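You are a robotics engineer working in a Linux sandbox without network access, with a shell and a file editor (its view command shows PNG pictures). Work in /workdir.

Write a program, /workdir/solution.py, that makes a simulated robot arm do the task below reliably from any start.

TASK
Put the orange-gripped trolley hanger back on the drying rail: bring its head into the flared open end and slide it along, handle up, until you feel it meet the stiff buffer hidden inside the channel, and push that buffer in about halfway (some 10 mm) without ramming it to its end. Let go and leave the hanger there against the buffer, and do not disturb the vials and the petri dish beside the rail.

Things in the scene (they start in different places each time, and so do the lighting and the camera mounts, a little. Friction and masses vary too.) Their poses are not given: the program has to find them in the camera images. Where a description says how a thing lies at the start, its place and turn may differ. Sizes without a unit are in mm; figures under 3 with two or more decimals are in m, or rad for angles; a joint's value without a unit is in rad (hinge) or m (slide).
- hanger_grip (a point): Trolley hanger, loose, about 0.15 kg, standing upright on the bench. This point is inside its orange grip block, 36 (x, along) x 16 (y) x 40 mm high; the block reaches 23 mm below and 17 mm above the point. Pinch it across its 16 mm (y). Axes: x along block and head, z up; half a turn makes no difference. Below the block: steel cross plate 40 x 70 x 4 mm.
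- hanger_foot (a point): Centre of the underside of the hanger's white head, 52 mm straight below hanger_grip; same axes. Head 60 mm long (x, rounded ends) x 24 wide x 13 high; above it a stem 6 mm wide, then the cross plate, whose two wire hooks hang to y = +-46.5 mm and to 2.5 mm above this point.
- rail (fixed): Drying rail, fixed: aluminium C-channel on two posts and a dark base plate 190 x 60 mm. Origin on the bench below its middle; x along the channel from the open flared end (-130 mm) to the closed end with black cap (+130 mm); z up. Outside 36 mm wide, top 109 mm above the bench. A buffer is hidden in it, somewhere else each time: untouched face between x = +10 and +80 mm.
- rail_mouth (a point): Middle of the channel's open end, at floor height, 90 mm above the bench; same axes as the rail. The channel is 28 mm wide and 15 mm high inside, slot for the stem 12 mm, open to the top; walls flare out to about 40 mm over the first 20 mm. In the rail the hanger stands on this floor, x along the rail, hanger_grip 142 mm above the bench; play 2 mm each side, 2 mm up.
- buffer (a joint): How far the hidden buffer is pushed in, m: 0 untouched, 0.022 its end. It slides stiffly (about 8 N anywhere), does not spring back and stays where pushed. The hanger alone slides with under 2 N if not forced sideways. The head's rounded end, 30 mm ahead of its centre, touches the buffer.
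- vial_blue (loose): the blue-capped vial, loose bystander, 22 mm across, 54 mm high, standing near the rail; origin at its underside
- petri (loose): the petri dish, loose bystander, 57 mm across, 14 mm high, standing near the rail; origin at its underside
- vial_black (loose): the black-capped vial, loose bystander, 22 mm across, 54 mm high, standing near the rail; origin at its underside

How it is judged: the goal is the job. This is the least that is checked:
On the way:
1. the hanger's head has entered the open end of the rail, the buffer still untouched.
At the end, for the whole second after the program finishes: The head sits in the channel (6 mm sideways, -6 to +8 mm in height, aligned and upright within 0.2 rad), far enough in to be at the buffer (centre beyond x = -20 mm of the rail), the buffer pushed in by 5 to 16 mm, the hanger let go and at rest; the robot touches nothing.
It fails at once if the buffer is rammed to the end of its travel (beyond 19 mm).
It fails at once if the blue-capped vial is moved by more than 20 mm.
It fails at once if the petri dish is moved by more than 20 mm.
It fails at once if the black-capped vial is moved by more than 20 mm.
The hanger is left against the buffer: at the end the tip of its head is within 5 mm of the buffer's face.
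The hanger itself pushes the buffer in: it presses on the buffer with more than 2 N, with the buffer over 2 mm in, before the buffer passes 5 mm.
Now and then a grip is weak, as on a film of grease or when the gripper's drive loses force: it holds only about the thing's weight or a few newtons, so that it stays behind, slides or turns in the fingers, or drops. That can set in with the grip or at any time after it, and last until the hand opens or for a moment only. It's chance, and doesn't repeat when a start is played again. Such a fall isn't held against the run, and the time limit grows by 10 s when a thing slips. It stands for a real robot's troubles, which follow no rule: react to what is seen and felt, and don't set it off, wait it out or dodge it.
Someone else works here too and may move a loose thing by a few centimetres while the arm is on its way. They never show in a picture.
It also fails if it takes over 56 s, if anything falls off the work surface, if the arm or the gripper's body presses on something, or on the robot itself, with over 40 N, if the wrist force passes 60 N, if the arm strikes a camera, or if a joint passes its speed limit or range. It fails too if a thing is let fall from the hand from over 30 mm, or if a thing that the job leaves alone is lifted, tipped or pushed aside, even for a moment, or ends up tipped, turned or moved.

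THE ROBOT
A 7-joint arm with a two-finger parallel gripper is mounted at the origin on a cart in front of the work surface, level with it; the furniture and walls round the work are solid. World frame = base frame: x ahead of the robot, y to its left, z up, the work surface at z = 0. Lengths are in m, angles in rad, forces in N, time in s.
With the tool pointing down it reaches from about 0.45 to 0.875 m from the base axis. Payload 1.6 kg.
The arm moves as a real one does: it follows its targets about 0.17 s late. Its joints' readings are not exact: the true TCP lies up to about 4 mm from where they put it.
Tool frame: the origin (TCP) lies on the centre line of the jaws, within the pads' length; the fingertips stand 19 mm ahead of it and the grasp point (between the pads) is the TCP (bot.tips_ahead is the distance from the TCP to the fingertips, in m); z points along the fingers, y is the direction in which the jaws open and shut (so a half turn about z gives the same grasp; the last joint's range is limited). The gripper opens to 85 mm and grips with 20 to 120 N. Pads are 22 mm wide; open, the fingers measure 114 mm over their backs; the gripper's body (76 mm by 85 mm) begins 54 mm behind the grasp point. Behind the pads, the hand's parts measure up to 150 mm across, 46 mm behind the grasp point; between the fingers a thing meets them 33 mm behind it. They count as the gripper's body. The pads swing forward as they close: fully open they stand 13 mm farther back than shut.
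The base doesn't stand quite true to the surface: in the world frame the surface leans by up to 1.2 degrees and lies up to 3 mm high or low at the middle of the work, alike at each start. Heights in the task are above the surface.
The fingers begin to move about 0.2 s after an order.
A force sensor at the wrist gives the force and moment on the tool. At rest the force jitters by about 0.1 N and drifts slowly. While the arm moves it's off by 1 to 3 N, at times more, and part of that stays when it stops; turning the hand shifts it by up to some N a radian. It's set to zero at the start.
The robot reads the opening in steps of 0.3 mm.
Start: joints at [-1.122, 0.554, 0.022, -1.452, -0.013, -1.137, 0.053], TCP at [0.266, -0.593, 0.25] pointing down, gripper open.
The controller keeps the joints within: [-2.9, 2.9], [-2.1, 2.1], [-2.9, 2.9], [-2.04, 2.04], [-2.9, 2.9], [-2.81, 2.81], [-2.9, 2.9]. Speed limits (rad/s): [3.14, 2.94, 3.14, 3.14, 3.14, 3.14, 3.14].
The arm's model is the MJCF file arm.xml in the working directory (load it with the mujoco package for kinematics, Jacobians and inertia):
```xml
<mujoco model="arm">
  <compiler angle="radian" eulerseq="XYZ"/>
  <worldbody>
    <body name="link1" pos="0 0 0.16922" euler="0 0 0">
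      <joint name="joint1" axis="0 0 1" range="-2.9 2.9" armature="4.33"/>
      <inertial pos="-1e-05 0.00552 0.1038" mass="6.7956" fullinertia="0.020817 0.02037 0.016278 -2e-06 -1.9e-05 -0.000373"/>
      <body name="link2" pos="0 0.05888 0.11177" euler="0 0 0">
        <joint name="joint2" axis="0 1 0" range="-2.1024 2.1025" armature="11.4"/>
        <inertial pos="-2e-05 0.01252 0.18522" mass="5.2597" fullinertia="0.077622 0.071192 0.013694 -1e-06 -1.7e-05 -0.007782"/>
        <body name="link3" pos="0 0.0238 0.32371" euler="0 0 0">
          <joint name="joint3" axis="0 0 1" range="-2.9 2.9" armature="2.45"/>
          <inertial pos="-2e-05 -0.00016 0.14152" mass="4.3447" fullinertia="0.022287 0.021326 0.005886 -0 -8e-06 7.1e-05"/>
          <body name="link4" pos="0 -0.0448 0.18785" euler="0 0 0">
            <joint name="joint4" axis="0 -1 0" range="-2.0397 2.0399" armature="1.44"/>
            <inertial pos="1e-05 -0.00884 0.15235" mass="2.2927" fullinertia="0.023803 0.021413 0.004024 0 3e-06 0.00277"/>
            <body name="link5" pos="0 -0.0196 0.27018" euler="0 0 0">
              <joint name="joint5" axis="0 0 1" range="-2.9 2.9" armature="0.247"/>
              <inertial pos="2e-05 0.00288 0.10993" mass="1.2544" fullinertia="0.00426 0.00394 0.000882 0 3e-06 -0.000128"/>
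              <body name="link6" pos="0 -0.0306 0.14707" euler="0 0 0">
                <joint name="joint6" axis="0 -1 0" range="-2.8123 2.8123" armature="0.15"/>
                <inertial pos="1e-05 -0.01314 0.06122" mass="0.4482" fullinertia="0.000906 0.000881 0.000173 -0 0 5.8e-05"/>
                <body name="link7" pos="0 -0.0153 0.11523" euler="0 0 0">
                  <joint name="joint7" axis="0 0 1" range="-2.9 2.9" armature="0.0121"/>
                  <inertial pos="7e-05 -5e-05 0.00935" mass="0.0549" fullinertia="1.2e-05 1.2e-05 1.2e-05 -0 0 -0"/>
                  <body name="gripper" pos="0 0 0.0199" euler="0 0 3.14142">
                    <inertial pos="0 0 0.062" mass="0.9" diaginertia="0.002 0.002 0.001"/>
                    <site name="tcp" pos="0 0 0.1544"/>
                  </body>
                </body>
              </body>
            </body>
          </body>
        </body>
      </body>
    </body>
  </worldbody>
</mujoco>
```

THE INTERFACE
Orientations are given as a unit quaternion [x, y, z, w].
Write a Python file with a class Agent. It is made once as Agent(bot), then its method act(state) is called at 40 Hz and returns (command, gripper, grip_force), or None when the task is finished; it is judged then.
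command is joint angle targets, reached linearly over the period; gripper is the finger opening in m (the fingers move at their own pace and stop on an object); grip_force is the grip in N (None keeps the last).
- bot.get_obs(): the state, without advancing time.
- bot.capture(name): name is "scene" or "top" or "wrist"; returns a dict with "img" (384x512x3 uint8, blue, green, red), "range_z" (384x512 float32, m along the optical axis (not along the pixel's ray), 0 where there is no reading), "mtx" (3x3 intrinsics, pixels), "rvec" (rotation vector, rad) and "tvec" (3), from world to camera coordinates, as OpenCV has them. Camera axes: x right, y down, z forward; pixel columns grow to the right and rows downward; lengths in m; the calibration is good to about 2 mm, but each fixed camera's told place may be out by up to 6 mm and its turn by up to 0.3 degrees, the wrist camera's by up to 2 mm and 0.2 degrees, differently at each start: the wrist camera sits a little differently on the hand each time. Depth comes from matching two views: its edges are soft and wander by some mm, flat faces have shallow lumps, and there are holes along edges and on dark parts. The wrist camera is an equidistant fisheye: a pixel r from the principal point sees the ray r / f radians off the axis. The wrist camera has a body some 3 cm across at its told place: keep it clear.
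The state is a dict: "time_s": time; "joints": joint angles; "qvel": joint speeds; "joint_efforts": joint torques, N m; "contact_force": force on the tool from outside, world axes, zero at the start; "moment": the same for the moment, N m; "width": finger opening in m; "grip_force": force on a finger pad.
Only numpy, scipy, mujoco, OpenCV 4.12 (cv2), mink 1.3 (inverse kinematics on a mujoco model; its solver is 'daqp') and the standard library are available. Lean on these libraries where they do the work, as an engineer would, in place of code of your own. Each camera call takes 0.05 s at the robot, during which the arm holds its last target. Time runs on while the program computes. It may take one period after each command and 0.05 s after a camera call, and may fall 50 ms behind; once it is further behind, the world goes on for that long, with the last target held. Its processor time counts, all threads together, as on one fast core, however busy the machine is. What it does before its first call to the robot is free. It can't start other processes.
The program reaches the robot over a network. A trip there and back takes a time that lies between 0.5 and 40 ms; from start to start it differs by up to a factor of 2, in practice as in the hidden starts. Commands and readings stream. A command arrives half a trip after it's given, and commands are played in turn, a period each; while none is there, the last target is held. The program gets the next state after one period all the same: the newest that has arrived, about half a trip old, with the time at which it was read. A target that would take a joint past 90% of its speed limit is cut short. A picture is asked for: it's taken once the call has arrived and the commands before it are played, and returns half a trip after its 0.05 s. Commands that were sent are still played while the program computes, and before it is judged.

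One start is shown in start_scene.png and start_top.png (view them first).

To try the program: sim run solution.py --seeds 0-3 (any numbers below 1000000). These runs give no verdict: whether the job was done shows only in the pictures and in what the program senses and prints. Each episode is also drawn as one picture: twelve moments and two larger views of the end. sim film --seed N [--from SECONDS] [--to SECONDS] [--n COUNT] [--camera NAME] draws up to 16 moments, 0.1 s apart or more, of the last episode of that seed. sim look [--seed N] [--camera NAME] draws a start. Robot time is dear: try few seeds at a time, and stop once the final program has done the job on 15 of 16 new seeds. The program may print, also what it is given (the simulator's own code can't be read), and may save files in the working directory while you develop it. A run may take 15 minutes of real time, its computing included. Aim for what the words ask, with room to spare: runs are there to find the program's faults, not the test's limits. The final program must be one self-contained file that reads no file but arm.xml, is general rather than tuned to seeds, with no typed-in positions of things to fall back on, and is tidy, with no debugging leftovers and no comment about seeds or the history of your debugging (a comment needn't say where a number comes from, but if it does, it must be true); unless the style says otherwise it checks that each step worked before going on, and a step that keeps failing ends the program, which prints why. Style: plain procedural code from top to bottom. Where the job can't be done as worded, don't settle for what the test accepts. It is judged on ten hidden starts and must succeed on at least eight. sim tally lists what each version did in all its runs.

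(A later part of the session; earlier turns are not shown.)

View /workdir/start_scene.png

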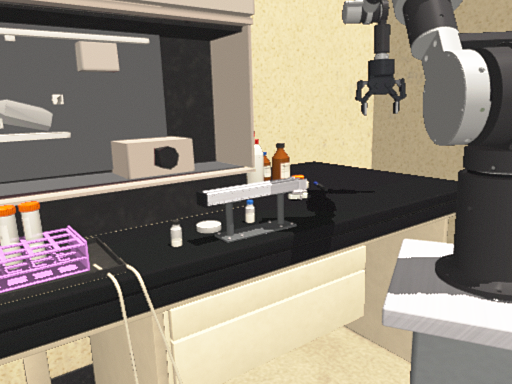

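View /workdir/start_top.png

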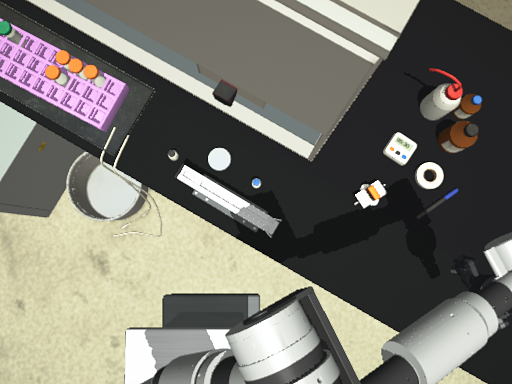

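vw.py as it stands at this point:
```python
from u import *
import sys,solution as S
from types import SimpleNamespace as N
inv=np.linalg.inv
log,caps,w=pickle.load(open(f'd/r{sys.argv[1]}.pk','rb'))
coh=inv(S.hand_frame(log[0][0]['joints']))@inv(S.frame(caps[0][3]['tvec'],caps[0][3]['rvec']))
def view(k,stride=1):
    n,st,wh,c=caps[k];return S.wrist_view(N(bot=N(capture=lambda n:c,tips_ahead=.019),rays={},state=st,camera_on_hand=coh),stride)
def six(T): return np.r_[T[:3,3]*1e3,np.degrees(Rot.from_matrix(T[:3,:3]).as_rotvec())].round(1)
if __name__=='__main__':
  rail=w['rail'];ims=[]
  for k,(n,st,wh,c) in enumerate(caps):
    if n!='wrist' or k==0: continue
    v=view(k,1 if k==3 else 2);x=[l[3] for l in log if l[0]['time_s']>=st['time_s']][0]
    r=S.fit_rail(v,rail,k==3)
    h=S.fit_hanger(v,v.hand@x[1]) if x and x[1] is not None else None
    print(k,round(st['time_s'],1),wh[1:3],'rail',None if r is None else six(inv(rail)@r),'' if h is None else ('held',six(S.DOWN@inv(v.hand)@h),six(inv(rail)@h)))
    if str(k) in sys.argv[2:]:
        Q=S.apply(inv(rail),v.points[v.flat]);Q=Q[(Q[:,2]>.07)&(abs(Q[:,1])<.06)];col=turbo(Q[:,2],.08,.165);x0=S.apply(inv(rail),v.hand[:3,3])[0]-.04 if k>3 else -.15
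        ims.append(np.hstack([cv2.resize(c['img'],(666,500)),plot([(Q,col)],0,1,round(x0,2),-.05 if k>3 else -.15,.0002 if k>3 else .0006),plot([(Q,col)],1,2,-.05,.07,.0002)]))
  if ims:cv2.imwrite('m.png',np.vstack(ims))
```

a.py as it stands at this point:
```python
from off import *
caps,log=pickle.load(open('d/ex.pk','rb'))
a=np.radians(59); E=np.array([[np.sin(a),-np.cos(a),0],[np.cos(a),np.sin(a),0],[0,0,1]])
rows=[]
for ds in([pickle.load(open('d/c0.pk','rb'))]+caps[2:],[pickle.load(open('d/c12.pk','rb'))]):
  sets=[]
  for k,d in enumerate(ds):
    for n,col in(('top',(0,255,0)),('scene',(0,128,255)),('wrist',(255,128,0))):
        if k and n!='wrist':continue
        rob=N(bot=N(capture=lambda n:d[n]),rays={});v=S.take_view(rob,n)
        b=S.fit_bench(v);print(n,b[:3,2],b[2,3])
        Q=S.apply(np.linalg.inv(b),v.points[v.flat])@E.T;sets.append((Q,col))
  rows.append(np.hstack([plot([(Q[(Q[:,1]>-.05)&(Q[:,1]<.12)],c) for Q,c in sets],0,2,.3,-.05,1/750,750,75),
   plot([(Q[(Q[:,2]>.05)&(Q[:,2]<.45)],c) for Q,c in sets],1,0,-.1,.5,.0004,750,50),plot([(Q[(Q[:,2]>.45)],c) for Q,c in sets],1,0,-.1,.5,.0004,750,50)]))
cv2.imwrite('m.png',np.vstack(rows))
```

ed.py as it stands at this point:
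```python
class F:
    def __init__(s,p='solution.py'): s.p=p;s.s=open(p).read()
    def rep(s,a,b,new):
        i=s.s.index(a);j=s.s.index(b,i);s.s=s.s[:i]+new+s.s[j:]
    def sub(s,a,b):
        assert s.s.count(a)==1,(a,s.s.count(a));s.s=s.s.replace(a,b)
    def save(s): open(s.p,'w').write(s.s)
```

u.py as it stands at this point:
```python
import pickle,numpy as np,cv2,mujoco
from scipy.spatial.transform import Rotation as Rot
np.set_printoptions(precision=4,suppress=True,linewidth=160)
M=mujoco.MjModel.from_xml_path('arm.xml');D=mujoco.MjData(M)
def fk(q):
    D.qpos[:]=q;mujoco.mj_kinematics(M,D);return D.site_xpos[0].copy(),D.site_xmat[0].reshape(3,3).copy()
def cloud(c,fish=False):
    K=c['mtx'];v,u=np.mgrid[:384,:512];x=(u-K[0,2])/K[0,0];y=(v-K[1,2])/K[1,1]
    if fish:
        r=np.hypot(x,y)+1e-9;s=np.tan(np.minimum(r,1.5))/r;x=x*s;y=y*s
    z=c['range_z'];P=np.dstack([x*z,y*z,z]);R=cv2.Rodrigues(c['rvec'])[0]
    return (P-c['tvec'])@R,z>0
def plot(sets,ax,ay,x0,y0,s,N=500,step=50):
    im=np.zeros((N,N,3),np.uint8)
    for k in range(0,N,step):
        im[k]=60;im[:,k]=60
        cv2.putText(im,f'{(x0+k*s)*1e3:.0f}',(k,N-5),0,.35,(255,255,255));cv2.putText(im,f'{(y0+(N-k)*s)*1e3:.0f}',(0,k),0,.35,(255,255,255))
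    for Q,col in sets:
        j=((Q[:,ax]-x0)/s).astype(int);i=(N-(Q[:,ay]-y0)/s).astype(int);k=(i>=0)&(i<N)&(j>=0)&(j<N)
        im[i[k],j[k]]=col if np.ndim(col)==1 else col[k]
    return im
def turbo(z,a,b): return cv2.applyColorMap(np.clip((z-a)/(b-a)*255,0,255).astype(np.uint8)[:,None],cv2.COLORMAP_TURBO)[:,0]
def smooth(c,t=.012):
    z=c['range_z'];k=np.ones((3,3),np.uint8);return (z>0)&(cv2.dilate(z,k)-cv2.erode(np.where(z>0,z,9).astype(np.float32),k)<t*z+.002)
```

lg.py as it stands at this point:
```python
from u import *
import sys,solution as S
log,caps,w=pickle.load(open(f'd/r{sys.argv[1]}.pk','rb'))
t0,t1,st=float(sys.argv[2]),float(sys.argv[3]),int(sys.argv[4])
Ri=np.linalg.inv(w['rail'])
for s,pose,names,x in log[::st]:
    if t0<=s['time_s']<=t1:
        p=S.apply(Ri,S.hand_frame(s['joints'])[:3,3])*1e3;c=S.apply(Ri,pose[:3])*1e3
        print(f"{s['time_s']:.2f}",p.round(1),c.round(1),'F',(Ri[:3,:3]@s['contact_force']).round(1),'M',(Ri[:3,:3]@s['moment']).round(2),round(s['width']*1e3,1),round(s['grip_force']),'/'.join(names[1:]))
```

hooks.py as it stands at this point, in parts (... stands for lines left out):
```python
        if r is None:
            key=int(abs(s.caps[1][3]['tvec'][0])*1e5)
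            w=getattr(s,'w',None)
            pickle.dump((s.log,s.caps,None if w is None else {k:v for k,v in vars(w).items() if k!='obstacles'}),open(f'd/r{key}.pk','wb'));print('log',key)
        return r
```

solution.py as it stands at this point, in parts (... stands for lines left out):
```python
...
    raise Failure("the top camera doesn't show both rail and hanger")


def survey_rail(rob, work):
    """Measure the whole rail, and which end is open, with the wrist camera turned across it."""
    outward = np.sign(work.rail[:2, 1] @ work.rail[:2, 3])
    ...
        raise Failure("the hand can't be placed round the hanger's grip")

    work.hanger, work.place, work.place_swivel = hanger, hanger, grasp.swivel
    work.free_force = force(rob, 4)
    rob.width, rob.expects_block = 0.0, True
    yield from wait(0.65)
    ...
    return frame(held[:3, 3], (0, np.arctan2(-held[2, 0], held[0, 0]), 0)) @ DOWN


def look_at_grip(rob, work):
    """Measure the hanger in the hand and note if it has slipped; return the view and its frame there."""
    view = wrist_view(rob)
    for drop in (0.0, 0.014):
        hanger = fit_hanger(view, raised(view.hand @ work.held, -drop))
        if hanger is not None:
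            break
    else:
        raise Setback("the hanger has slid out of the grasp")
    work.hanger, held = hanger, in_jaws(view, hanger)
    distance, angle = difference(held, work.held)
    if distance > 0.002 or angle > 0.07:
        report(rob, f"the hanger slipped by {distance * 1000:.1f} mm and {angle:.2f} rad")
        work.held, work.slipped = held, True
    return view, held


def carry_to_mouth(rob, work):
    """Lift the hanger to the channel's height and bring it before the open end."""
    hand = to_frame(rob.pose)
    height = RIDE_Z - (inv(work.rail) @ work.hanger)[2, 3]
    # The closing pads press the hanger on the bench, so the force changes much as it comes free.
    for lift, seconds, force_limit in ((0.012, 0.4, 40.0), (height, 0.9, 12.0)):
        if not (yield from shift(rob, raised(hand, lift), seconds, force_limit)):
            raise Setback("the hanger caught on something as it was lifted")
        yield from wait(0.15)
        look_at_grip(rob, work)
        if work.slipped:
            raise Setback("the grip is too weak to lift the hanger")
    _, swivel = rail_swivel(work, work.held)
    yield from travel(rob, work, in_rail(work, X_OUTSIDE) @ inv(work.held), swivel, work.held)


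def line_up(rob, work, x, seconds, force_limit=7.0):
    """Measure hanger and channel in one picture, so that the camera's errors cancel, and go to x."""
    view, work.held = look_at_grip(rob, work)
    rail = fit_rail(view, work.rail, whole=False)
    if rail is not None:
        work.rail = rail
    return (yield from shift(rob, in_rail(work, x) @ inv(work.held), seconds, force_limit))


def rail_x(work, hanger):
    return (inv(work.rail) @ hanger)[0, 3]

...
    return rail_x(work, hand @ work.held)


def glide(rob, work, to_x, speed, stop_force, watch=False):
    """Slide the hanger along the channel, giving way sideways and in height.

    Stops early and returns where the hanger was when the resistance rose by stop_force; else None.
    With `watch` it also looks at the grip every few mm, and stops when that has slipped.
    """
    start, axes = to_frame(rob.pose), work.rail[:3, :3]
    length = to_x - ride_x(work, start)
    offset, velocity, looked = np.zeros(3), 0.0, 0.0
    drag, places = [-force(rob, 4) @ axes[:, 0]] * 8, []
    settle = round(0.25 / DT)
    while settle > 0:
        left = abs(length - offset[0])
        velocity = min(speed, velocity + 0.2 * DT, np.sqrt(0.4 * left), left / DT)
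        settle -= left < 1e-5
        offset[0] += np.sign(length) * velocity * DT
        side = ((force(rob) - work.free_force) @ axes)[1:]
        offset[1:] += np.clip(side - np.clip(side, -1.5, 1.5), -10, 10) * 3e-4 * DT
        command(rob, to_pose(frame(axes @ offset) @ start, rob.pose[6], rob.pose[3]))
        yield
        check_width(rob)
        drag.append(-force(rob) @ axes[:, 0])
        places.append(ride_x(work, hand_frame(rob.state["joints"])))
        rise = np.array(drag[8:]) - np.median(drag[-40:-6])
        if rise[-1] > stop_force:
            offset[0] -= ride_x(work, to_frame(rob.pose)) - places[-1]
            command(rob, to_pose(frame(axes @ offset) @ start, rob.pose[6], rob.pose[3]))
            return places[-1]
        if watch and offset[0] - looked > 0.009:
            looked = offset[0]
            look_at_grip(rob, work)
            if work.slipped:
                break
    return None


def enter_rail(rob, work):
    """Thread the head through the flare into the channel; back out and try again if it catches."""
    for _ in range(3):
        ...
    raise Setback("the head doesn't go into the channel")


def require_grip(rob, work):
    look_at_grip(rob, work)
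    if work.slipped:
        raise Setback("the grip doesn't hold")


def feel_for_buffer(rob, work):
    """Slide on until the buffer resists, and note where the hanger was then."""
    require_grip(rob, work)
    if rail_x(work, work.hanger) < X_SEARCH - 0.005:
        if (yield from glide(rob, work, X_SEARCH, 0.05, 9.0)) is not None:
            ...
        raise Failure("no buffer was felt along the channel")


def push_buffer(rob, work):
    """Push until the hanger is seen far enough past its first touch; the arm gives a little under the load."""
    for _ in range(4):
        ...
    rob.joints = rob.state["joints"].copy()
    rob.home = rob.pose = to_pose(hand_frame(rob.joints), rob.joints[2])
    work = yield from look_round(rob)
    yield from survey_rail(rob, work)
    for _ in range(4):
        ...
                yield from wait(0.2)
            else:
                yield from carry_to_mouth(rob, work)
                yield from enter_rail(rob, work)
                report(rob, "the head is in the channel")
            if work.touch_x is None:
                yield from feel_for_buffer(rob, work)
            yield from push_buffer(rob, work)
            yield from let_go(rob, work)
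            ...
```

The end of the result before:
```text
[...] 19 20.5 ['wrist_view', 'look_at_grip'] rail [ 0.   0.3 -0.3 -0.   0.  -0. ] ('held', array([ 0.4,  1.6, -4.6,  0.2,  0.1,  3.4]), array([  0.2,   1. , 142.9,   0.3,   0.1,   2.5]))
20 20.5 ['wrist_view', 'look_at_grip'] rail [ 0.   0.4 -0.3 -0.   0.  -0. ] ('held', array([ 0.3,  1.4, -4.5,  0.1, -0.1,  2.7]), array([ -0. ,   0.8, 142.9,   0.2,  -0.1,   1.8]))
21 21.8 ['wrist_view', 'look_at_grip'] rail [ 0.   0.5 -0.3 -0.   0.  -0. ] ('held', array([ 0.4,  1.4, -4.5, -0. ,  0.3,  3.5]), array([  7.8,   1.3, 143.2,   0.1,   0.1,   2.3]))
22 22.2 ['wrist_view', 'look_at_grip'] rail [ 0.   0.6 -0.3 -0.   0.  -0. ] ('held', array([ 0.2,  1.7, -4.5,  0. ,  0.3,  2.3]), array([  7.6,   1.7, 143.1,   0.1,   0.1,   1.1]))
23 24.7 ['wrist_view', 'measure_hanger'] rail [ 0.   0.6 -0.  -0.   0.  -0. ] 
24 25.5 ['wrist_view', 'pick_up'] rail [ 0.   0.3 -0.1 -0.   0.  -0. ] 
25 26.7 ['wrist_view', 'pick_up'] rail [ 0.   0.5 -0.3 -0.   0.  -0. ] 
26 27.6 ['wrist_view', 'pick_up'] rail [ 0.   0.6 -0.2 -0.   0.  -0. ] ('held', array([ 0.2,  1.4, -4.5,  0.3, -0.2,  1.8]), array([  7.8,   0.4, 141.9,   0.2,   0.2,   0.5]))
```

```bash
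cd /workdir; cat > a.py <<'E'
from vw import *
rail=w['rail']
for k in [3]+list(range(10,27,1)):
    v=view(k);x,y,z=S.apply(inv(rail),v.points[v.flat]).T
    m=(abs(z-.109)<.002)&(abs(y)<.028);x,y=x[m],y[m];o=[]
    for s in np.arange(-.1,.121,.005):
        a=y[abs(x-s)<.0025]
        if len(a)>8 and .029<np.ptp(a)<.039:o.append((s,(a.min()+a.max())/2))
    o=np.array(o);c=np.polyfit(*o.T,1);print(k,o[[0,-1],0],np.degrees(c[0]).round(2),(o[::4,1]*1e3).round(1),six(inv(rail)@v.hand@S.DOWN))
E
python a.py 14571
```

```text
3 [-0.1   0.12] -0.05 [ 0.3  0.3  0.3  0.5  0.3  0.8  0.9  0.8 -0.2 -0.4  0.6  0.1] [  7.   55.  212.6   0.3  -0.  -90.4]
10 [-0.1   -0.045] -0.37 [-1.7 -2.2 -2.2] [-179.2    1.6  147.6    0.2    0.1   -2.5]
11 [-0.1   -0.035] -0.33 [-1.8 -2.1 -2.2 -2.1] [-170.6   -0.5  147.5    0.1   -0.2   -1.7]
12 [-0.1  -0.01] -0.08 [-1.6 -1.5 -1.4 -1.6 -1.5] [-145.5   -0.4  147.6   -0.     0.2   -2. ]
13 [-0.065  0.05 ] -0.02 [-0.8 -1.  -0.9 -0.6 -1.2 -1. ] [-85.4  -0.3 147.4   0.1  -0.2  -1. ]
14 [-0.065  0.05 ] 0.04 [-1.1 -1.1 -0.8 -0.4 -0.9 -1. ] [-85.4  -0.3 147.4   0.1  -0.2  -1.1]
15 [-0.01   0.105] 0.08 [ 0.1 -0.3 -0.5  0.3  0.5 -0.2] [-28.8  -0.4 147.4   0.1  -0.2  -1.1]
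16 [-0.005  0.11 ] -0.0 [ 0.4 -0.2  0.2  0.6  0.5 -0.1] [-22.5  -0.6 147.4   0.1  -0.2  -1.1]
17 [0.005 0.12 ] 0.16 [ 0.4 -0.1 -0.4  0.8  0.8  0.1] [-13.2  -0.6 147.5   0.1  -0.2  -1.1]
18 [0.015 0.12 ] -0.02 [0.4 0.3 0.1 0.5 0.2 0.3] [ -4.4  -0.6 147.5   0.1  -0.2  -1.1]
19 [0.02 0.12] 0.15 [0.5 0.3 0.3 0.5 0.5 0.1] [ -0.3  -0.6 147.5   0.1  -0.   -0.9]
20 [0.02 0.12] 0.09 [0.2 0.3 0.7 0.8 0.1 0.3] [ -0.4  -0.6 147.4   0.1  -0.1  -0.9]
21 [0.025 0.12 ] 0.06 [0.9 0.3 0.5 1.  0.8] [  7.3  -0.1 147.6   0.1  -0.2  -1.2]
22 [0.025 0.12 ] 0.08 [0.8 0.1 0.5 1.1 0.2] [  7.4  -0.1 147.6   0.1  -0.2  -1.2]
23 [-0.1   0.12] -0.02 [ 0.6  0.6  0.2  0.4  1.3  0.5 -0.1  0.8  0.1  1.2] [  8.4  -1.5 212.4   0.1   0.3  -0.1]
24 [-0.075  0.12 ] -0.08 [0.7 0.7 0.1 0.1 0.3 1.1 0.4 0.3] [  8.4  -1.6 188.4   0.    0.2   1.6]
25 [-0.055  0.12 ] 0.18 [-0.   0.4  0.6  0.5  0.8  0.6] [  7.4  -0.7 146.4  -0.1   0.4  -1.3]
26 [0.025 0.12 ] 0.05 [0.8 0.4 0.4 1.  0.6] [  7.6  -0.9 146.5  -0.1   0.5  -1.3]
```

```bash
cd /workdir; python - <<'E'
from ed import F
f=F()
f.rep("def look_at_grip","def carry_to_mouth",'''def look_at_grip(rob, work):
    """Measure the hanger in the hand, noting any slip, and the channel if it is in view.

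    With both from one picture, the errors of the camera and the joints cancel.
    """
    view = wrist_view(rob)
    for drop in (0.0, 0.014):
        hanger = fit_hanger(view, raised(view.hand @ work.held, -drop))
        if hanger is not None:
            break
    else:
        raise Setback("the hanger has slid out of the grasp")
    work.hanger, held = hanger, in_jaws(view, hanger)
    distance, angle = difference(held, work.held)
    if distance > 0.002 or angle > 0.05:
        report(rob, f"the hanger slipped by {distance * 1000:.1f} mm and {angle:.2f} rad")
        work.held, work.slipped = held, True
    rail = fit_rail(view, work.rail, whole=False)
    if rail is not None:
        work.rail = rail


''')
f.rep("def line_up","def rail_x",'''def line_up(rob, work, x, seconds, force_limit=7.0):
    """Look, then bring the hanger onto the channel's line at x."""
    look_at_grip(rob, work)
    return (yield from shift(rob, in_rail(work, x) @ inv(work.held), seconds, force_limit))


''')
f.rep("def glide","def enter_rail",'''def glide(rob, work, to_x, speed, stop_force, watch=False):
    """Slide the hanger along the channel's line, giving way to forces from the side, above and below.

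    Stops early and returns where the hanger was when the resistance rose by stop_force; else None.
    With `watch` it also looks at the grip every few mm, and stops when that has slipped.
    """
    axes = work.rail[:3, :3]
    drag = [-force(rob, 4) @ axes[:, 0]] * 8
    velocity, unwatched, settle = 0.0, 0.0, round(0.25 / DT)
    while settle > 0:
        hand = to_frame(rob.pose)
        error = np.array([to_x, 0, RIDE_Z]) - (inv(work.rail) @ hand @ work.held)[:3, 3]
        left = abs(error[0])
        velocity = min(speed, velocity + 0.2 * DT, np.sqrt(0.4 * left), left / DT)
        settle -= left < 1e-4
        load = (force(rob) - work.free_force) @ axes
        step = (1.5 * error + 4e-4 * np.clip(load - np.clip(load, -1.5, 1.5), -10, 10)) * DT
        step[0] = np.sign(error[0]) * velocity * DT
        command(rob, to_pose(frame(axes @ step) @ hand, rob.pose[6], rob.pose[3]))
        yield
        check_width(rob)
        drag.append(-force(rob) @ axes[:, 0])
        if drag[-1] - np.median(drag[-40:-6]) > stop_force:
            hand, here = to_frame(rob.pose), ride_x(work, hand_frame(rob.state["joints"]))
            back = axes[:, 0] * (here - ride_x(work, hand))
            command(rob, to_pose(frame(back) @ hand, rob.pose[6], rob.pose[3]))
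            return here
        unwatched += step[0]
        if watch and unwatched > 0.009:
            unwatched = 0.0
            look_at_grip(rob, work)
            if work.slipped:
                break
    return None


''')
f.sub("""    require_grip(rob, work)
    if rail_x(work, work.hanger) < X_SEARCH - 0.005:""","""    if work.slipped:
        raise Setback("the grip doesn't hold")
    if rail_x(work, work.hanger) < X_SEARCH - 0.005:""")
f.save()
E
cat > chk.py <<'E'
# offline check of a logged run: buffer travel from the depth seen through the slot, forces, bystanders
from u import *
import sys,solution as S
from types import SimpleNamespace as N
inv=np.linalg.inv
for key in sys.argv[1:]:
    log,caps,w=pickle.load(open(f'd/r{key}.pk','rb'))
    coh=inv(S.hand_frame(log[0][0]['joints']))@inv(S.frame(caps[0][3]['tvec'],caps[0][3]['rvec']))
    def view(k):
        n,st,wh,c=caps[k];return S.wrist_view(N(bot=N(capture=lambda n:c,tips_ahead=.019),rays={},state=st,camera_on_hand=coh),1)
    def gap(k):
        v=view(k);r=S.fit_rail(v,w['rail'],False);r=w['rail'] if r is None else r
        x,y,z=S.apply(inv(r),v.points[v.valid]).T;m=(abs(y)<.003)&(z>.1)&(z<.107)&(x>0)&(x<.14)
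        h=np.histogram(x[m],np.arange(0,.14,.001))[0]>0;h=np.convolve(h,[1,1,1],'same')>0
        e=np.flatnonzero(np.diff(np.r_[0,h,0]));return [(int(a)+1,int(b)-1) for a,b in e.reshape(-1,2)]
    ks=[k for k,c in enumerate(caps) if 'survey_rail' in c[2]]
    R=w['rail'][:3,:3];out={}
    for nm in('enter_rail','feel_for_buffer','push_buffer'):
        F=np.array([(l[0]['contact_force']-w['free_force'])@R for l in log if nm in l[2]])
        if len(F):out[nm[:4]]=(F.min(0).round(1).tolist(),F.max(0).round(1).tolist())
    h=inv(w['rail'])@w['hanger']
    print(key,'before',gap(ks[-1]),'after',gap(len(caps)-1),'hanger',(h[:3,3]*1e3).round(1),'tilt',round(log[-1][1][4],2));print('    ',out)
E
cat > go.sh <<'E'
cat solution.py hooks.py > dev.py; sim run dev.py --seeds $1 > out.txt; grep -v -e 'printed:' -e '^[0-9]* run' out.txt | sed 's/(forces smoothed.*limit)//'; python chk.py $(grep -o 'log [0-9]*' out.txt | cut -c5-)
E
sh go.sh 0-3
```

```text
seed 0: ran (26.2 s, 0.53 s of it while the program computed)
  peaks : {'wrist_N': 16.32, 'joint_speed': 0.67}
      9.1 s: grasped the hanger
     15.1 s: the head is in the channel
     21.1 s: met the buffer with the hanger at x = 34.4 mm
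     24.8 s: done: the hanger stands 9.0 mm past its first touch of the buffer
    log 13857
seed 1: ran (24.57 s, 0.28 s of it while the program computed)
  peaks : {'wrist_N': 13.05, 'joint_speed': 0.58}
      8.4 s: grasped the hanger
     15.6 s: the head is in the channel
     19.4 s: met the buffer with the hanger at x = -1.0 mm
     23.2 s: done: the hanger stands 9.4 mm past its first touch of the buffer
    log 14571
seed 2: ran (26.97 s, 0.53 s of it while the program computed)
  peaks : {'wrist_N': 13.54, 'joint_speed': 0.7}; upsets: ['hanger was moved 19 mm at 5.2 s']
      9.8 s: grasped the hanger
     16.6 s: the head is in the channel
     21.9 s: met the buffer with the hanger at x = 22.5 mm
     25.6 s: done: the hanger stands 9.0 mm past its first touch of the buffer
    log 13469
seed 3: ran (27.94 s, 1.73 s of it while the program computed)
  peaks : {'wrist_N': 14.72, 'joint_speed': 0.66}; upsets: ['hanger was moved 25 mm at 1.8 s']
     13.9 s: grasped the hanger
     20.2 s: the head is in the channel
     23.0 s: met the buffer with the hanger at x = -18.4 mm
     26.6 s: done: the hanger stands 9.2 mm past its first touch of the buffer
    log 14409
seed 0 drawn, picture: /workdir/pics/film_24_0.png
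seed 1 drawn, picture: /workdir/pics/film_24_1.png
seed 2 drawn, picture: /workdir/pics/film_24_2.png
seed 3 drawn, picture: /workdir/pics/film_24_3.png
13857 before [(64, 88), (110, 123), (126, 128)] after [(61, 96), (111, 121), (126, 127), (133, 134)] hanger [ 43.4  -0.4 142.7] tilt -0.02
     {'ente': ([-0.8, -0.6, -0.5], [0.5, 1.0, 1.2]), 'feel': ([-8.2, -0.8, -0.9], [0.8, 1.0, 2.1]), 'push': ([-8.4, -0.5, -2.2], [-3.0, 1.1, 1.6])}
14571 before [(32, 53), (78, 90), (129, 131), (138, 138)] after [(26, 61), (75, 85), (127, 128), (135, 137)] hanger [  8.4   0.6 142.3] tilt -0.0
     {'ente': ([-1.2, -0.7, -0.8], [0.3, 0.8, 0.7]), 'feel': ([-8.1, -0.9, -0.7], [0.6, 0.7, 2.0]), 'push': ([-9.2, -1.4, -2.3], [-3.2, 0.1, 1.5])}
13469 before [(54, 76), (100, 112), (132, 134)] after [(49, 85), (98, 110), (130, 131), (138, 138)] hanger [ 31.5  -0.9 141.9] tilt -0.0
     {'ente': ([-0.9, -0.7, -0.7], [0.5, 1.0, 0.9]), 'feel': ([-8.6, -1.5, -1.0], [0.5, 0.5, 2.6]), 'push': ([-9.1, -1.1, -1.7], [-3.0, 1.4, 0.8])}
14409 before [(15, 37), (61, 73), (127, 129), (138, 138)] after [(11, 44), (60, 69), (125, 127), (135, 137)] hanger [ -9.3  -1.1 142.4] tilt -0.32
     {'ente': ([-1.4, -1.5, -0.4], [0.4, 0.4, 1.7]), 'feel': ([-8.4, -1.2, -0.3], [0.1, 0.5, 2.1]), 'push': ([-8.7, -0.9, -0.0], [-4.9, 0.3, 1.7])}
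```

View /workdir/pics/film_24_3.png

```bash
cd /workdir; python lg.py 14409 22.5 27 3 | cut -c1-75,100-; sh go.sh 11-13; for s in 22 24 35 23; do sh go.sh $s; done
```

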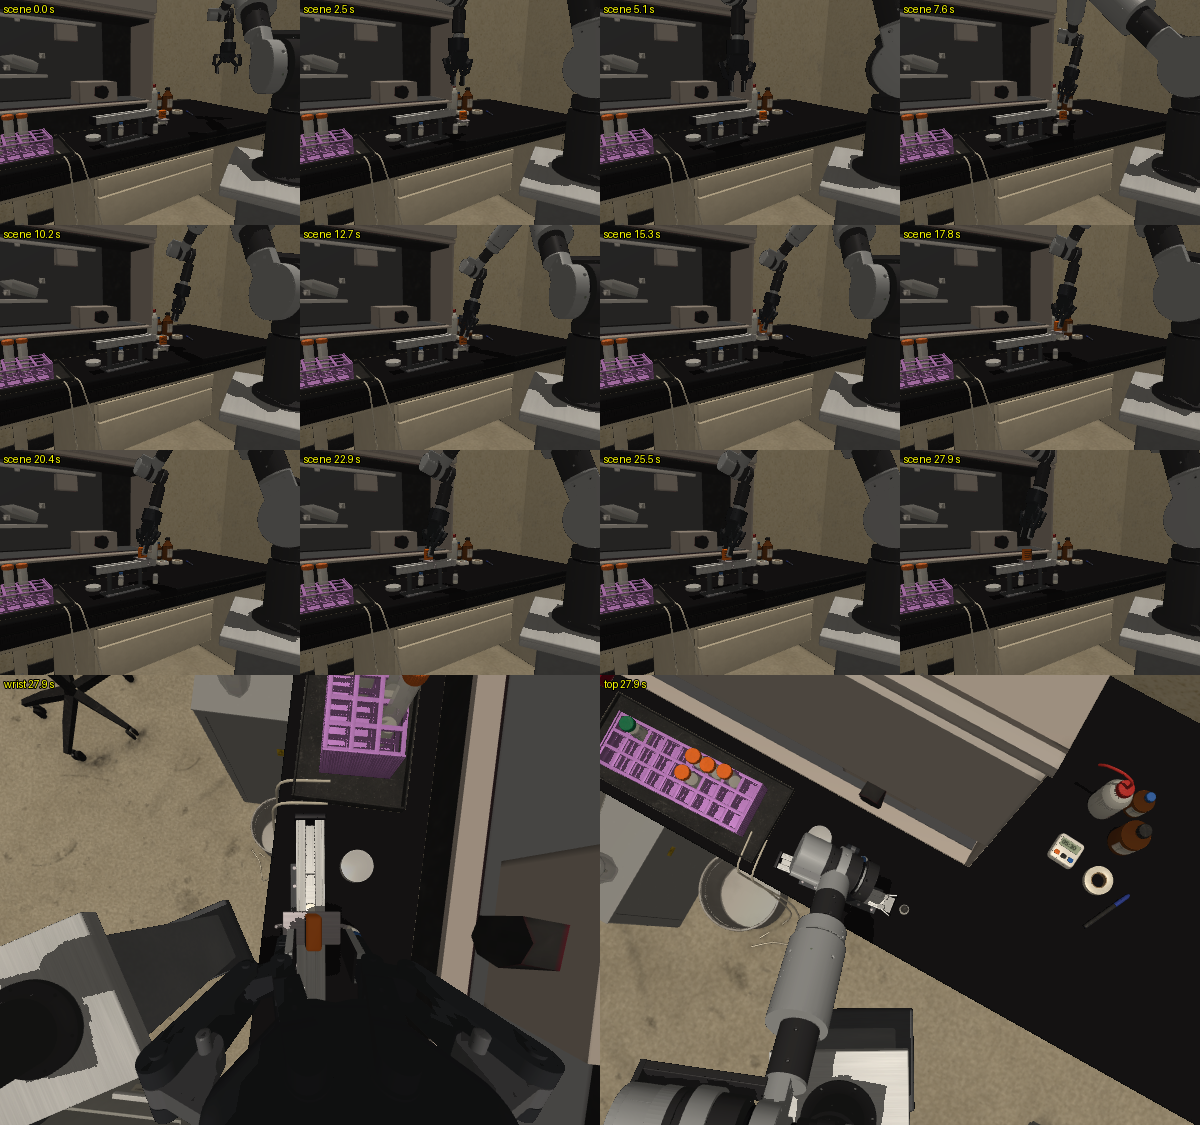

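```text
22.59 [-19.6  -0.9 147.3] [-17.   -0.9 147.3] F [-1.5  1.  -2.3] M [0.03 0.r_buffer/glide
22.67 [-18.9  -0.9 147.3] [-15.5  -0.9 147.3] F [-4.2  1.2 -1.6] M [0.05 0.r_buffer/glide
22.74 [-18.6  -0.9 147.2] [-18.7  -0.8 147.3] F [-8.3  1.  -0.8] M [0.09 1.r_buffer/wait
22.82 [-18.4  -0.9 147.2] [-18.7  -0.8 147.3] F [-8.9  1.5 -0.7] M [0.11 1.r_buffer/wait
22.89 [-18.4  -0.9 147.1] [-18.7  -0.8 147.3] F [-8.4  1.7 -1.1] M [0.1  1.r_buffer/wait
22.97 [-18.4  -1.  147.1] [-18.5  -0.8 147.3] F [-6.9  1.3 -2. ] M [0.12 1.ffer/glide
23.21 [-18.5  -1.  147.1] [-17.7  -0.8 147.3] F [-6.1  1.2 -2.5] M [0.11 1.ffer/glide
23.28 [-18.5  -1.  147.1] [-16.8  -0.7 147.3] F [-6.   1.2 -2.6] M [0.12 1.ffer/glide
23.36 [-18.5  -1.  147.1] [-15.9  -0.7 147.3] F [-6.   1.1 -2.6] M [0.11 1.ffer/glide
23.43 [-18.5  -1.  147.1] [-15.   -0.6 147.3] F [-6.2  1.4 -2.7] M [0.16 1.ffer/glide
23.51 [-18.4  -0.9 147.1] [-14.1  -0.6 147.3] F [-8.7  1.5 -1. ] M [0.13 1.ffer/glide
23.58 [-18.   -0.9 147.1] [-13.2  -0.6 147.3] F [-9.6  0.9 -1.4] M [0.02 2.ffer/glide
23.66 [-17.3  -0.9 147.2] [-12.3  -0.6 147.3] F [-9.3  0.7 -2. ] M [ 0.01  _buffer/glide
23.73 [-16.5  -0.8 147.2] [-11.4  -0.5 147.3] F [-9.2  0.9 -2.3] M [0.   2.ffer/glide
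23.81 [-15.6  -0.8 147.2] [-10.5  -0.5 147.3] F [-9.4  1.2 -2.2] M [-0.01  _buffer/glide
23.88 [-14.7  -0.8 147.2] [ -9.8  -0.5 147.3] F [-9.3  1.2 -1.9] M [-0.   2ffer/glide
23.96 [-13.8  -0.8 147.2] [ -9.8  -0.5 147.3] F [-9.4  1.  -2. ] M [-0.01  _buffer/glide
24.03 [-13.   -0.8 147.2] [ -9.8  -0.5 147.3] F [-9.2  0.8 -2.1] M [-0.04  _buffer/glide
24.11 [-12.6  -0.8 147.2] [ -9.8  -0.5 147.3] F [-9.3  0.7 -2.3] M [-0.04  _buffer/glide
24.34 [-12.3  -0.8 147.2] [ -9.1  -0.4 147.3] F [-9.2  0.9 -2.6] M [-0.04  _buffer/glide
24.42 [-12.3  -0.8 147.2] [ -8.2  -0.4 147.3] F [-9.4  0.9 -2.5] M [-0.03  _buffer/glide
24.49 [-12.   -0.7 147.2] [ -7.3  -0.4 147.3] F [-9.5  1.  -2.6] M [-0.03  _buffer/glide
24.57 [-11.4  -0.7 147.2] [ -7.   -0.4 147.3] F [-9.4  1.  -2.4] M [-0.04  _buffer/glide
24.64 [-10.6  -0.7 147.2] [ -7.   -0.4 147.3] F [-9.7  0.7 -2.2] M [-0.03  _buffer/glide
24.72 [ -9.9  -0.7 147.2] [ -7.   -0.4 147.3] F [-9.4  0.6 -2.5] M [-0.04  _buffer/glide
24.79 [ -9.6  -0.7 147.2] [ -7.   -0.4 147.3] F [-9.6  1.  -2.5] M [-0.05  _buffer/shift/move
25.02 [ -9.5  -0.7 147.2] [ -7.8  -0.5 147.2] F [-9.3  0.7 -2.6] M [-0.07  _buffer/shift/move
25.10 [ -9.5  -0.7 147.2] [ -9.2  -0.6 147.2] F [-9.3  0.8 -2.5] M [-0.06  _buffer/shift/move
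25.18 [ -9.5  -0.7 147.2] [ -9.6  -0.7 147.2] F [-9.4  1.  -2.7] M [-0.07  _buffer/shift/move
25.25 [ -9.5  -0.7 147.2] [ -9.6  -0.7 147.2] F [-8.1  0.8 -3.4] M [-0.02  go
25.32 [ -9.6  -0.7 147.1] [ -9.6  -0.7 147.2] F [-6.1  1.8 -3.5] M [0.13 1.
25.40 [ -9.6  -0.7 147.2] [ -9.6  -0.7 147.2] F [-5.7  1.8 -3.5] M [0.16 1.
25.48 [ -9.3  -0.8 147.2] [ -9.6  -0.7 147.2] F [-1.2  1.2 -0.3] M [0.05 0.
25.55 [ -8.6  -0.6 147.2] [ -9.6  -0.7 147.2] F [-1.3  1.1 -0.5] M [0.02 0.hift/move
25.62 [ -8.5  -0.6 147.2] [ -9.6  -0.7 148.2] F [-1.4  1.2 -0.6] M [ 0.03  o/shift/move
25.70 [ -8.5  -0.6 147.2] [ -9.6  -0.8 151.9] F [-1.5  1.1 -0.7] M [0.02 0.hift/move
25.77 [ -8.5  -0.6 147.3] [ -9.5  -0.9 158.9] F [-1.2  1.  -0.7] M [0.   0.hift/move
25.85 [ -8.8  -0.1 149. ] [ -9.4  -1.  168.5] F [-1.7  0.4 -0.8] M [0.01 0.hift/move
25.93 [ -8.9  -0.1 153.7] [ -9.2  -1.1 179.7] F [-1.4  0.8 -1. ] M [0.03 0.hift/move
26.00 [ -8.9  -0.4 161.5] [ -9.1  -1.3 190.8] F [-1.1  1.5 -1.7] M [0.   0.hift/move
26.07 [ -8.9  -1.  171.7] [ -9.   -1.4 200.4] F [-1.4  2.  -1.4] M [0.01 0.hift/move
26.15 [ -8.9  -1.5 182.9] [ -8.9  -1.5 207.4] F [-0.2  0.4 -0.4] M [0.03 0.hift/move
26.23 [ -8.9  -1.9 193.5] [ -8.8  -1.6 211.1] F [-1.4  1.  -0.3] M [ 0.03  o/shift/move
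26.30 [ -8.9  -2.2 202.2] [ -8.8  -1.6 212.1] F [-1.   0.8 -0.3] M [0.03 0.hift/move
26.38 [ -9.   -2.3 208. ] [ -8.8  -1.6 212.1] F [-1.7  0.3 -0.1] M [0.01 0.ait
26.45 [ -9.2  -2.2 210.8] [ -8.8  -1.6 212.1] F [-0.8  0.9 -0.3] M [0.04 0.ait
26.52 [ -9.4  -1.9 211.5] [ -8.8  -1.6 212.1] F [-1.2  1.2 -0.8] M [0.02 0.ait
seed 11: stopped at 10.87 s: the arm or the gripper's body pressed on something with over 40 N (gripper body on rail_c3) (10.87 s, 0.57 s of it while the program computed)
  peaks : {'wrist_N': 37.99, 'joint_speed': 0.3}
seed 12: ran (24.48 s, 0.24 s of it while the program computed)
  peaks : {'wrist_N': 15.82, 'joint_speed': 0.39}
      6.9 s: grasped the hanger
     15.0 s: the head is in the channel
     19.3 s: met the buffer with the hanger at x = 6.3 mm
     23.1 s: done: the hanger stands 9.2 mm past its first touch of the buffer
    log 16766
seed 13: ran (28.66 s, 0.51 s of it while the program computed)
  peaks : {'wrist_N': 10.47, 'joint_speed': 0.7}; upsets: ['hanger was moved 32 mm at 1.9 s']
      6.3 s: searching for the hanger
     14.2 s: grasped the hanger
     20.2 s: the head is in the channel
     23.4 s: met the buffer with the hanger at x = -12.7 mm
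     27.2 s: done: the hanger stands 8.8 mm past its first touch of the buffer
    log 13215
seed 11 drawn, picture: /workdir/pics/film_27_11.png
seed 12 drawn, picture: /workdir/pics/film_27_12.png
seed 13 drawn, picture: /workdir/pics/film_27_13.png
16766 before [(36, 58), (81, 93), (129, 132)] after [(32, 68), (84, 93), (131, 132), (138, 138)] hanger [ 15.6   0.1 142.6] tilt -0.01
     {'ente': ([-1.2, -0.9, -1.2], [0.3, 0.6, 0.4]), 'feel': ([-7.7, -0.7, -1.0], [0.3, 0.6, 2.0]), 'push': ([-8.7, -1.1, 0.5], [-6.8, -0.2, 1.9])}
13215 before [(15, 37), (61, 72), (128, 130), (137, 138)] after [(14, 49), (64, 74), (130, 131), (138, 138)] hanger [ -3.9  -0.1 142.1] tilt -0.0
     {'ente': ([-1.0, -0.3, -0.7], [0.8, 1.0, 0.5]), 'feel': ([-8.7, -1.0, -0.8], [0.3, 1.1, 1.6]), 'push': ([-9.1, -1.1, -2.9], [-2.4, 1.4, 0.4])}
seed 22: ran (27.14 s, 0.29 s of it while the program computed)
  peaks : {'wrist_N': 15.86, 'joint_speed': 0.64}
     11.7 s: grasped the hanger
     17.6 s: the head is in the channel
     22.1 s: met the buffer with the hanger at x = 10.8 mm
     25.8 s: done: the hanger stands 9.7 mm past its first touch of the buffer
    log 15468
seed 22 drawn, picture: /workdir/pics/film_28_22.png
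15468 before [(42, 64), (88, 101), (129, 131), (138, 138)] after [(39, 73), (88, 98), (127, 130), (136, 138)] hanger [ 20.5  -0.2 142.1] tilt -0.16
     {'ente': ([-1.0, -0.7, -0.6], [0.7, 0.6, 1.0]), 'feel': ([-8.0, -1.0, -1.2], [0.9, 0.8, 1.1]), 'push': ([-8.4, -1.3, -0.5], [-2.0, 0.4, 1.8])}
seed 24: ran (29.05 s, 0.92 s of it while the program computed)
  peaks : {'wrist_N': 11.67, 'joint_speed': 0.71}; upsets: ['hanger was moved 35 mm at 1.7 s']
      9.4 s: grasped the hanger
     18.8 s: the head is in the channel
     23.9 s: met the buffer with the hanger at x = 19.6 mm
     27.6 s: done: the hanger stands 9.3 mm past its first touch of the buffer
    log 13340
seed 24 drawn, picture: /workdir/pics/film_29_24.png
13340 before [(48, 73), (96, 108), (128, 130)] after [(46, 82), (97, 106), (129, 131), (136, 138)] hanger [ 28.9   1.1 142.2] tilt -0.01
     {'ente': ([-1.0, -0.7, -0.8], [0.8, 0.5, 0.6]), 'feel': ([-8.3, -1.1, -0.7], [0.7, 1.1, 2.1]), 'push': ([-8.5, -2.7, -1.6], [-1.7, 0.3, 2.1])}
seed 35: ran (28.66 s, 1.48 s of it while the program computed)
  peaks : {'wrist_N': 8.62, 'joint_speed': 0.64}; upsets: ['hanger was moved 22 mm at 1.4 s']
     11.0 s: grasped the hanger
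     20.9 s: the head is in the channel
     23.6 s: met the buffer with the hanger at x = -20.8 mm
     27.2 s: done: the hanger stands 9.7 mm past its first touch of the buffer
    log 15815
seed 35 drawn, picture: /workdir/pics/film_30_35.png
15815 before [(9, 32), (56, 67), (121, 124), (130, 133)] after [(2, 41), (55, 67)] hanger [-11.1   1.1 142.5] tilt 0.44
     {'ente': ([-0.9, -0.3, -0.6], [0.9, 1.1, 1.1]), 'feel': ([-7.7, -1.6, -0.7], [0.6, 0.9, 1.1]), 'push': ([-8.5, -1.8, -1.1], [-6.9, -0.7, 0.3])}
seed 23: ran (6.22 s, 1.76 s of it while the program computed)
  peaks : {'wrist_N': 0.59, 'joint_speed': 0.33}
      3.5 s: giving up: there is no free way for the arm
    log 18504
seed 23 drawn, picture: /workdir/pics/film_31_23.png
18504 before [(54, 77), (100, 113), (128, 130), (137, 138)] after [(54, 77), (100, 113), (128, 130), (137, 138)] hanger [-377.9 -234.    52.6] tilt -0.01
     {}
```

View /workdir/pics/film_27_11.png

```bash
cd /workdir; cat > a.py <<'E'
from vw import *
ims=[]
for k in range(3,9):
    n,st,wh,c=caps[k];print(k,n,st['time_s'],wh);ims.append(c['img'])
    if n=='wrist':
        v=view(k);gs=S.spot_hanger(v,w['bench'],w['rail']);print([six(inv(w['rail'])@g) for g in gs],[S.fit_hanger(v,g) is not None for g in gs])
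cv2.imwrite('m.png',np.vstack([np.hstack(ims[:3]),np.hstack(ims[3:])]))
E
python a.py 13215
```

View /workdir/m.png

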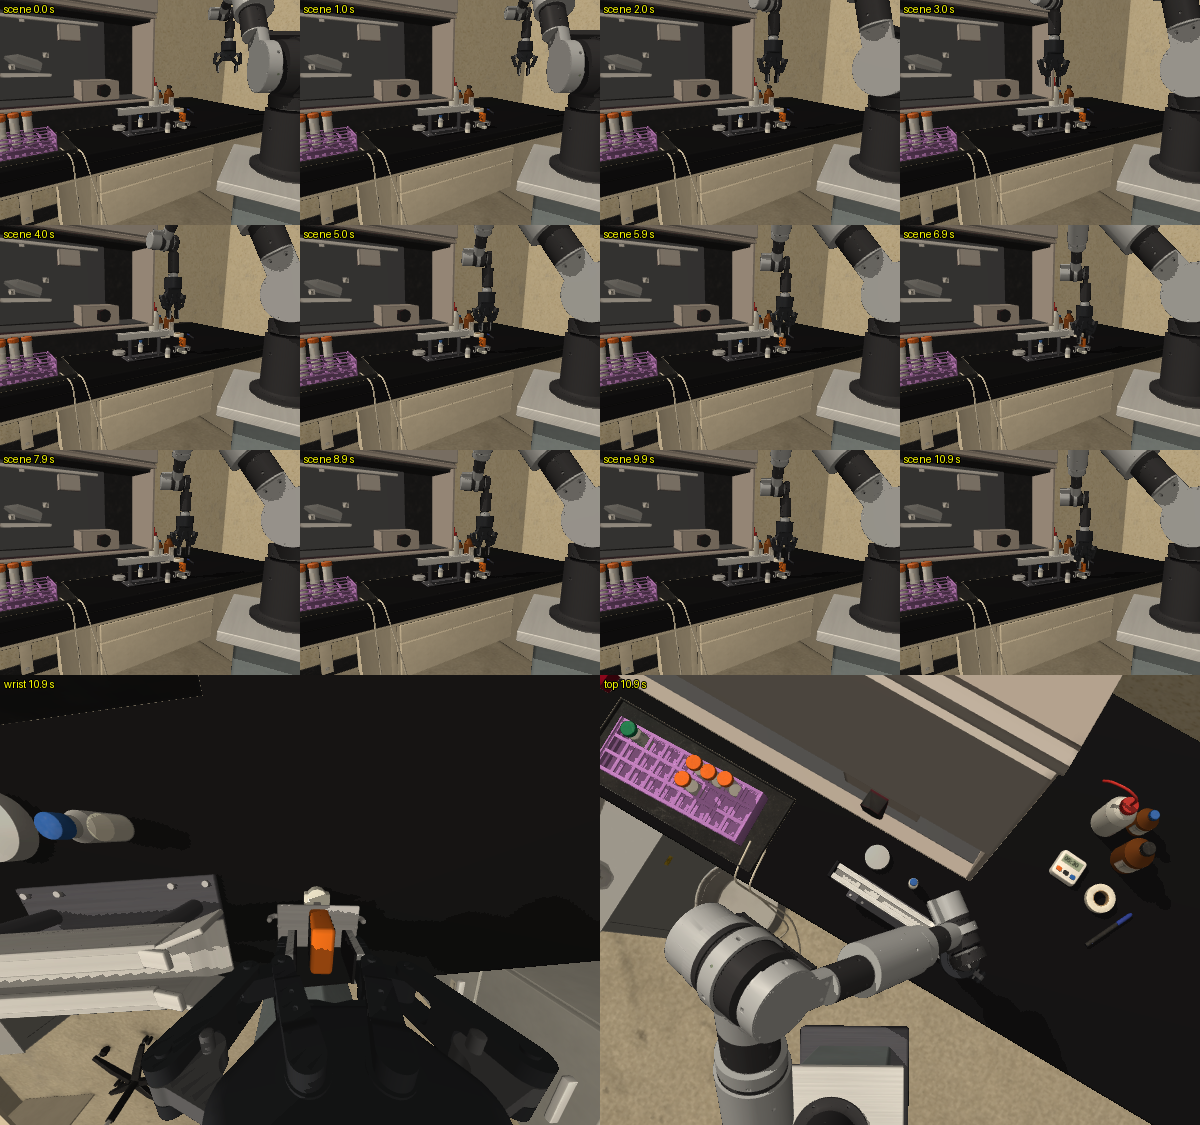

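```text
3 wrist 3.2333 ['take_view', 'wrist_view', 'survey_rail', 'do_job']
[array([-205.8,   -2.2,   52.2,   -0.1,   -0.2,   40. ])] [True]
4 wrist 6.35 ['take_view', 'wrist_view', 'measure_hanger', 'pick_up']
[] []
5 wrist 6.35 ['take_view', 'wrist_view', 'search_hanger', 'pick_up']
[] []
6 top 6.35 ['take_view', 'search_hanger', 'pick_up', 'do_job']
7 scene 6.35 ['take_view', 'search_hanger', 'pick_up', 'do_job']
8 top 9.0083 ['take_view', 'search_hanger', 'pick_up', 'do_job']
```

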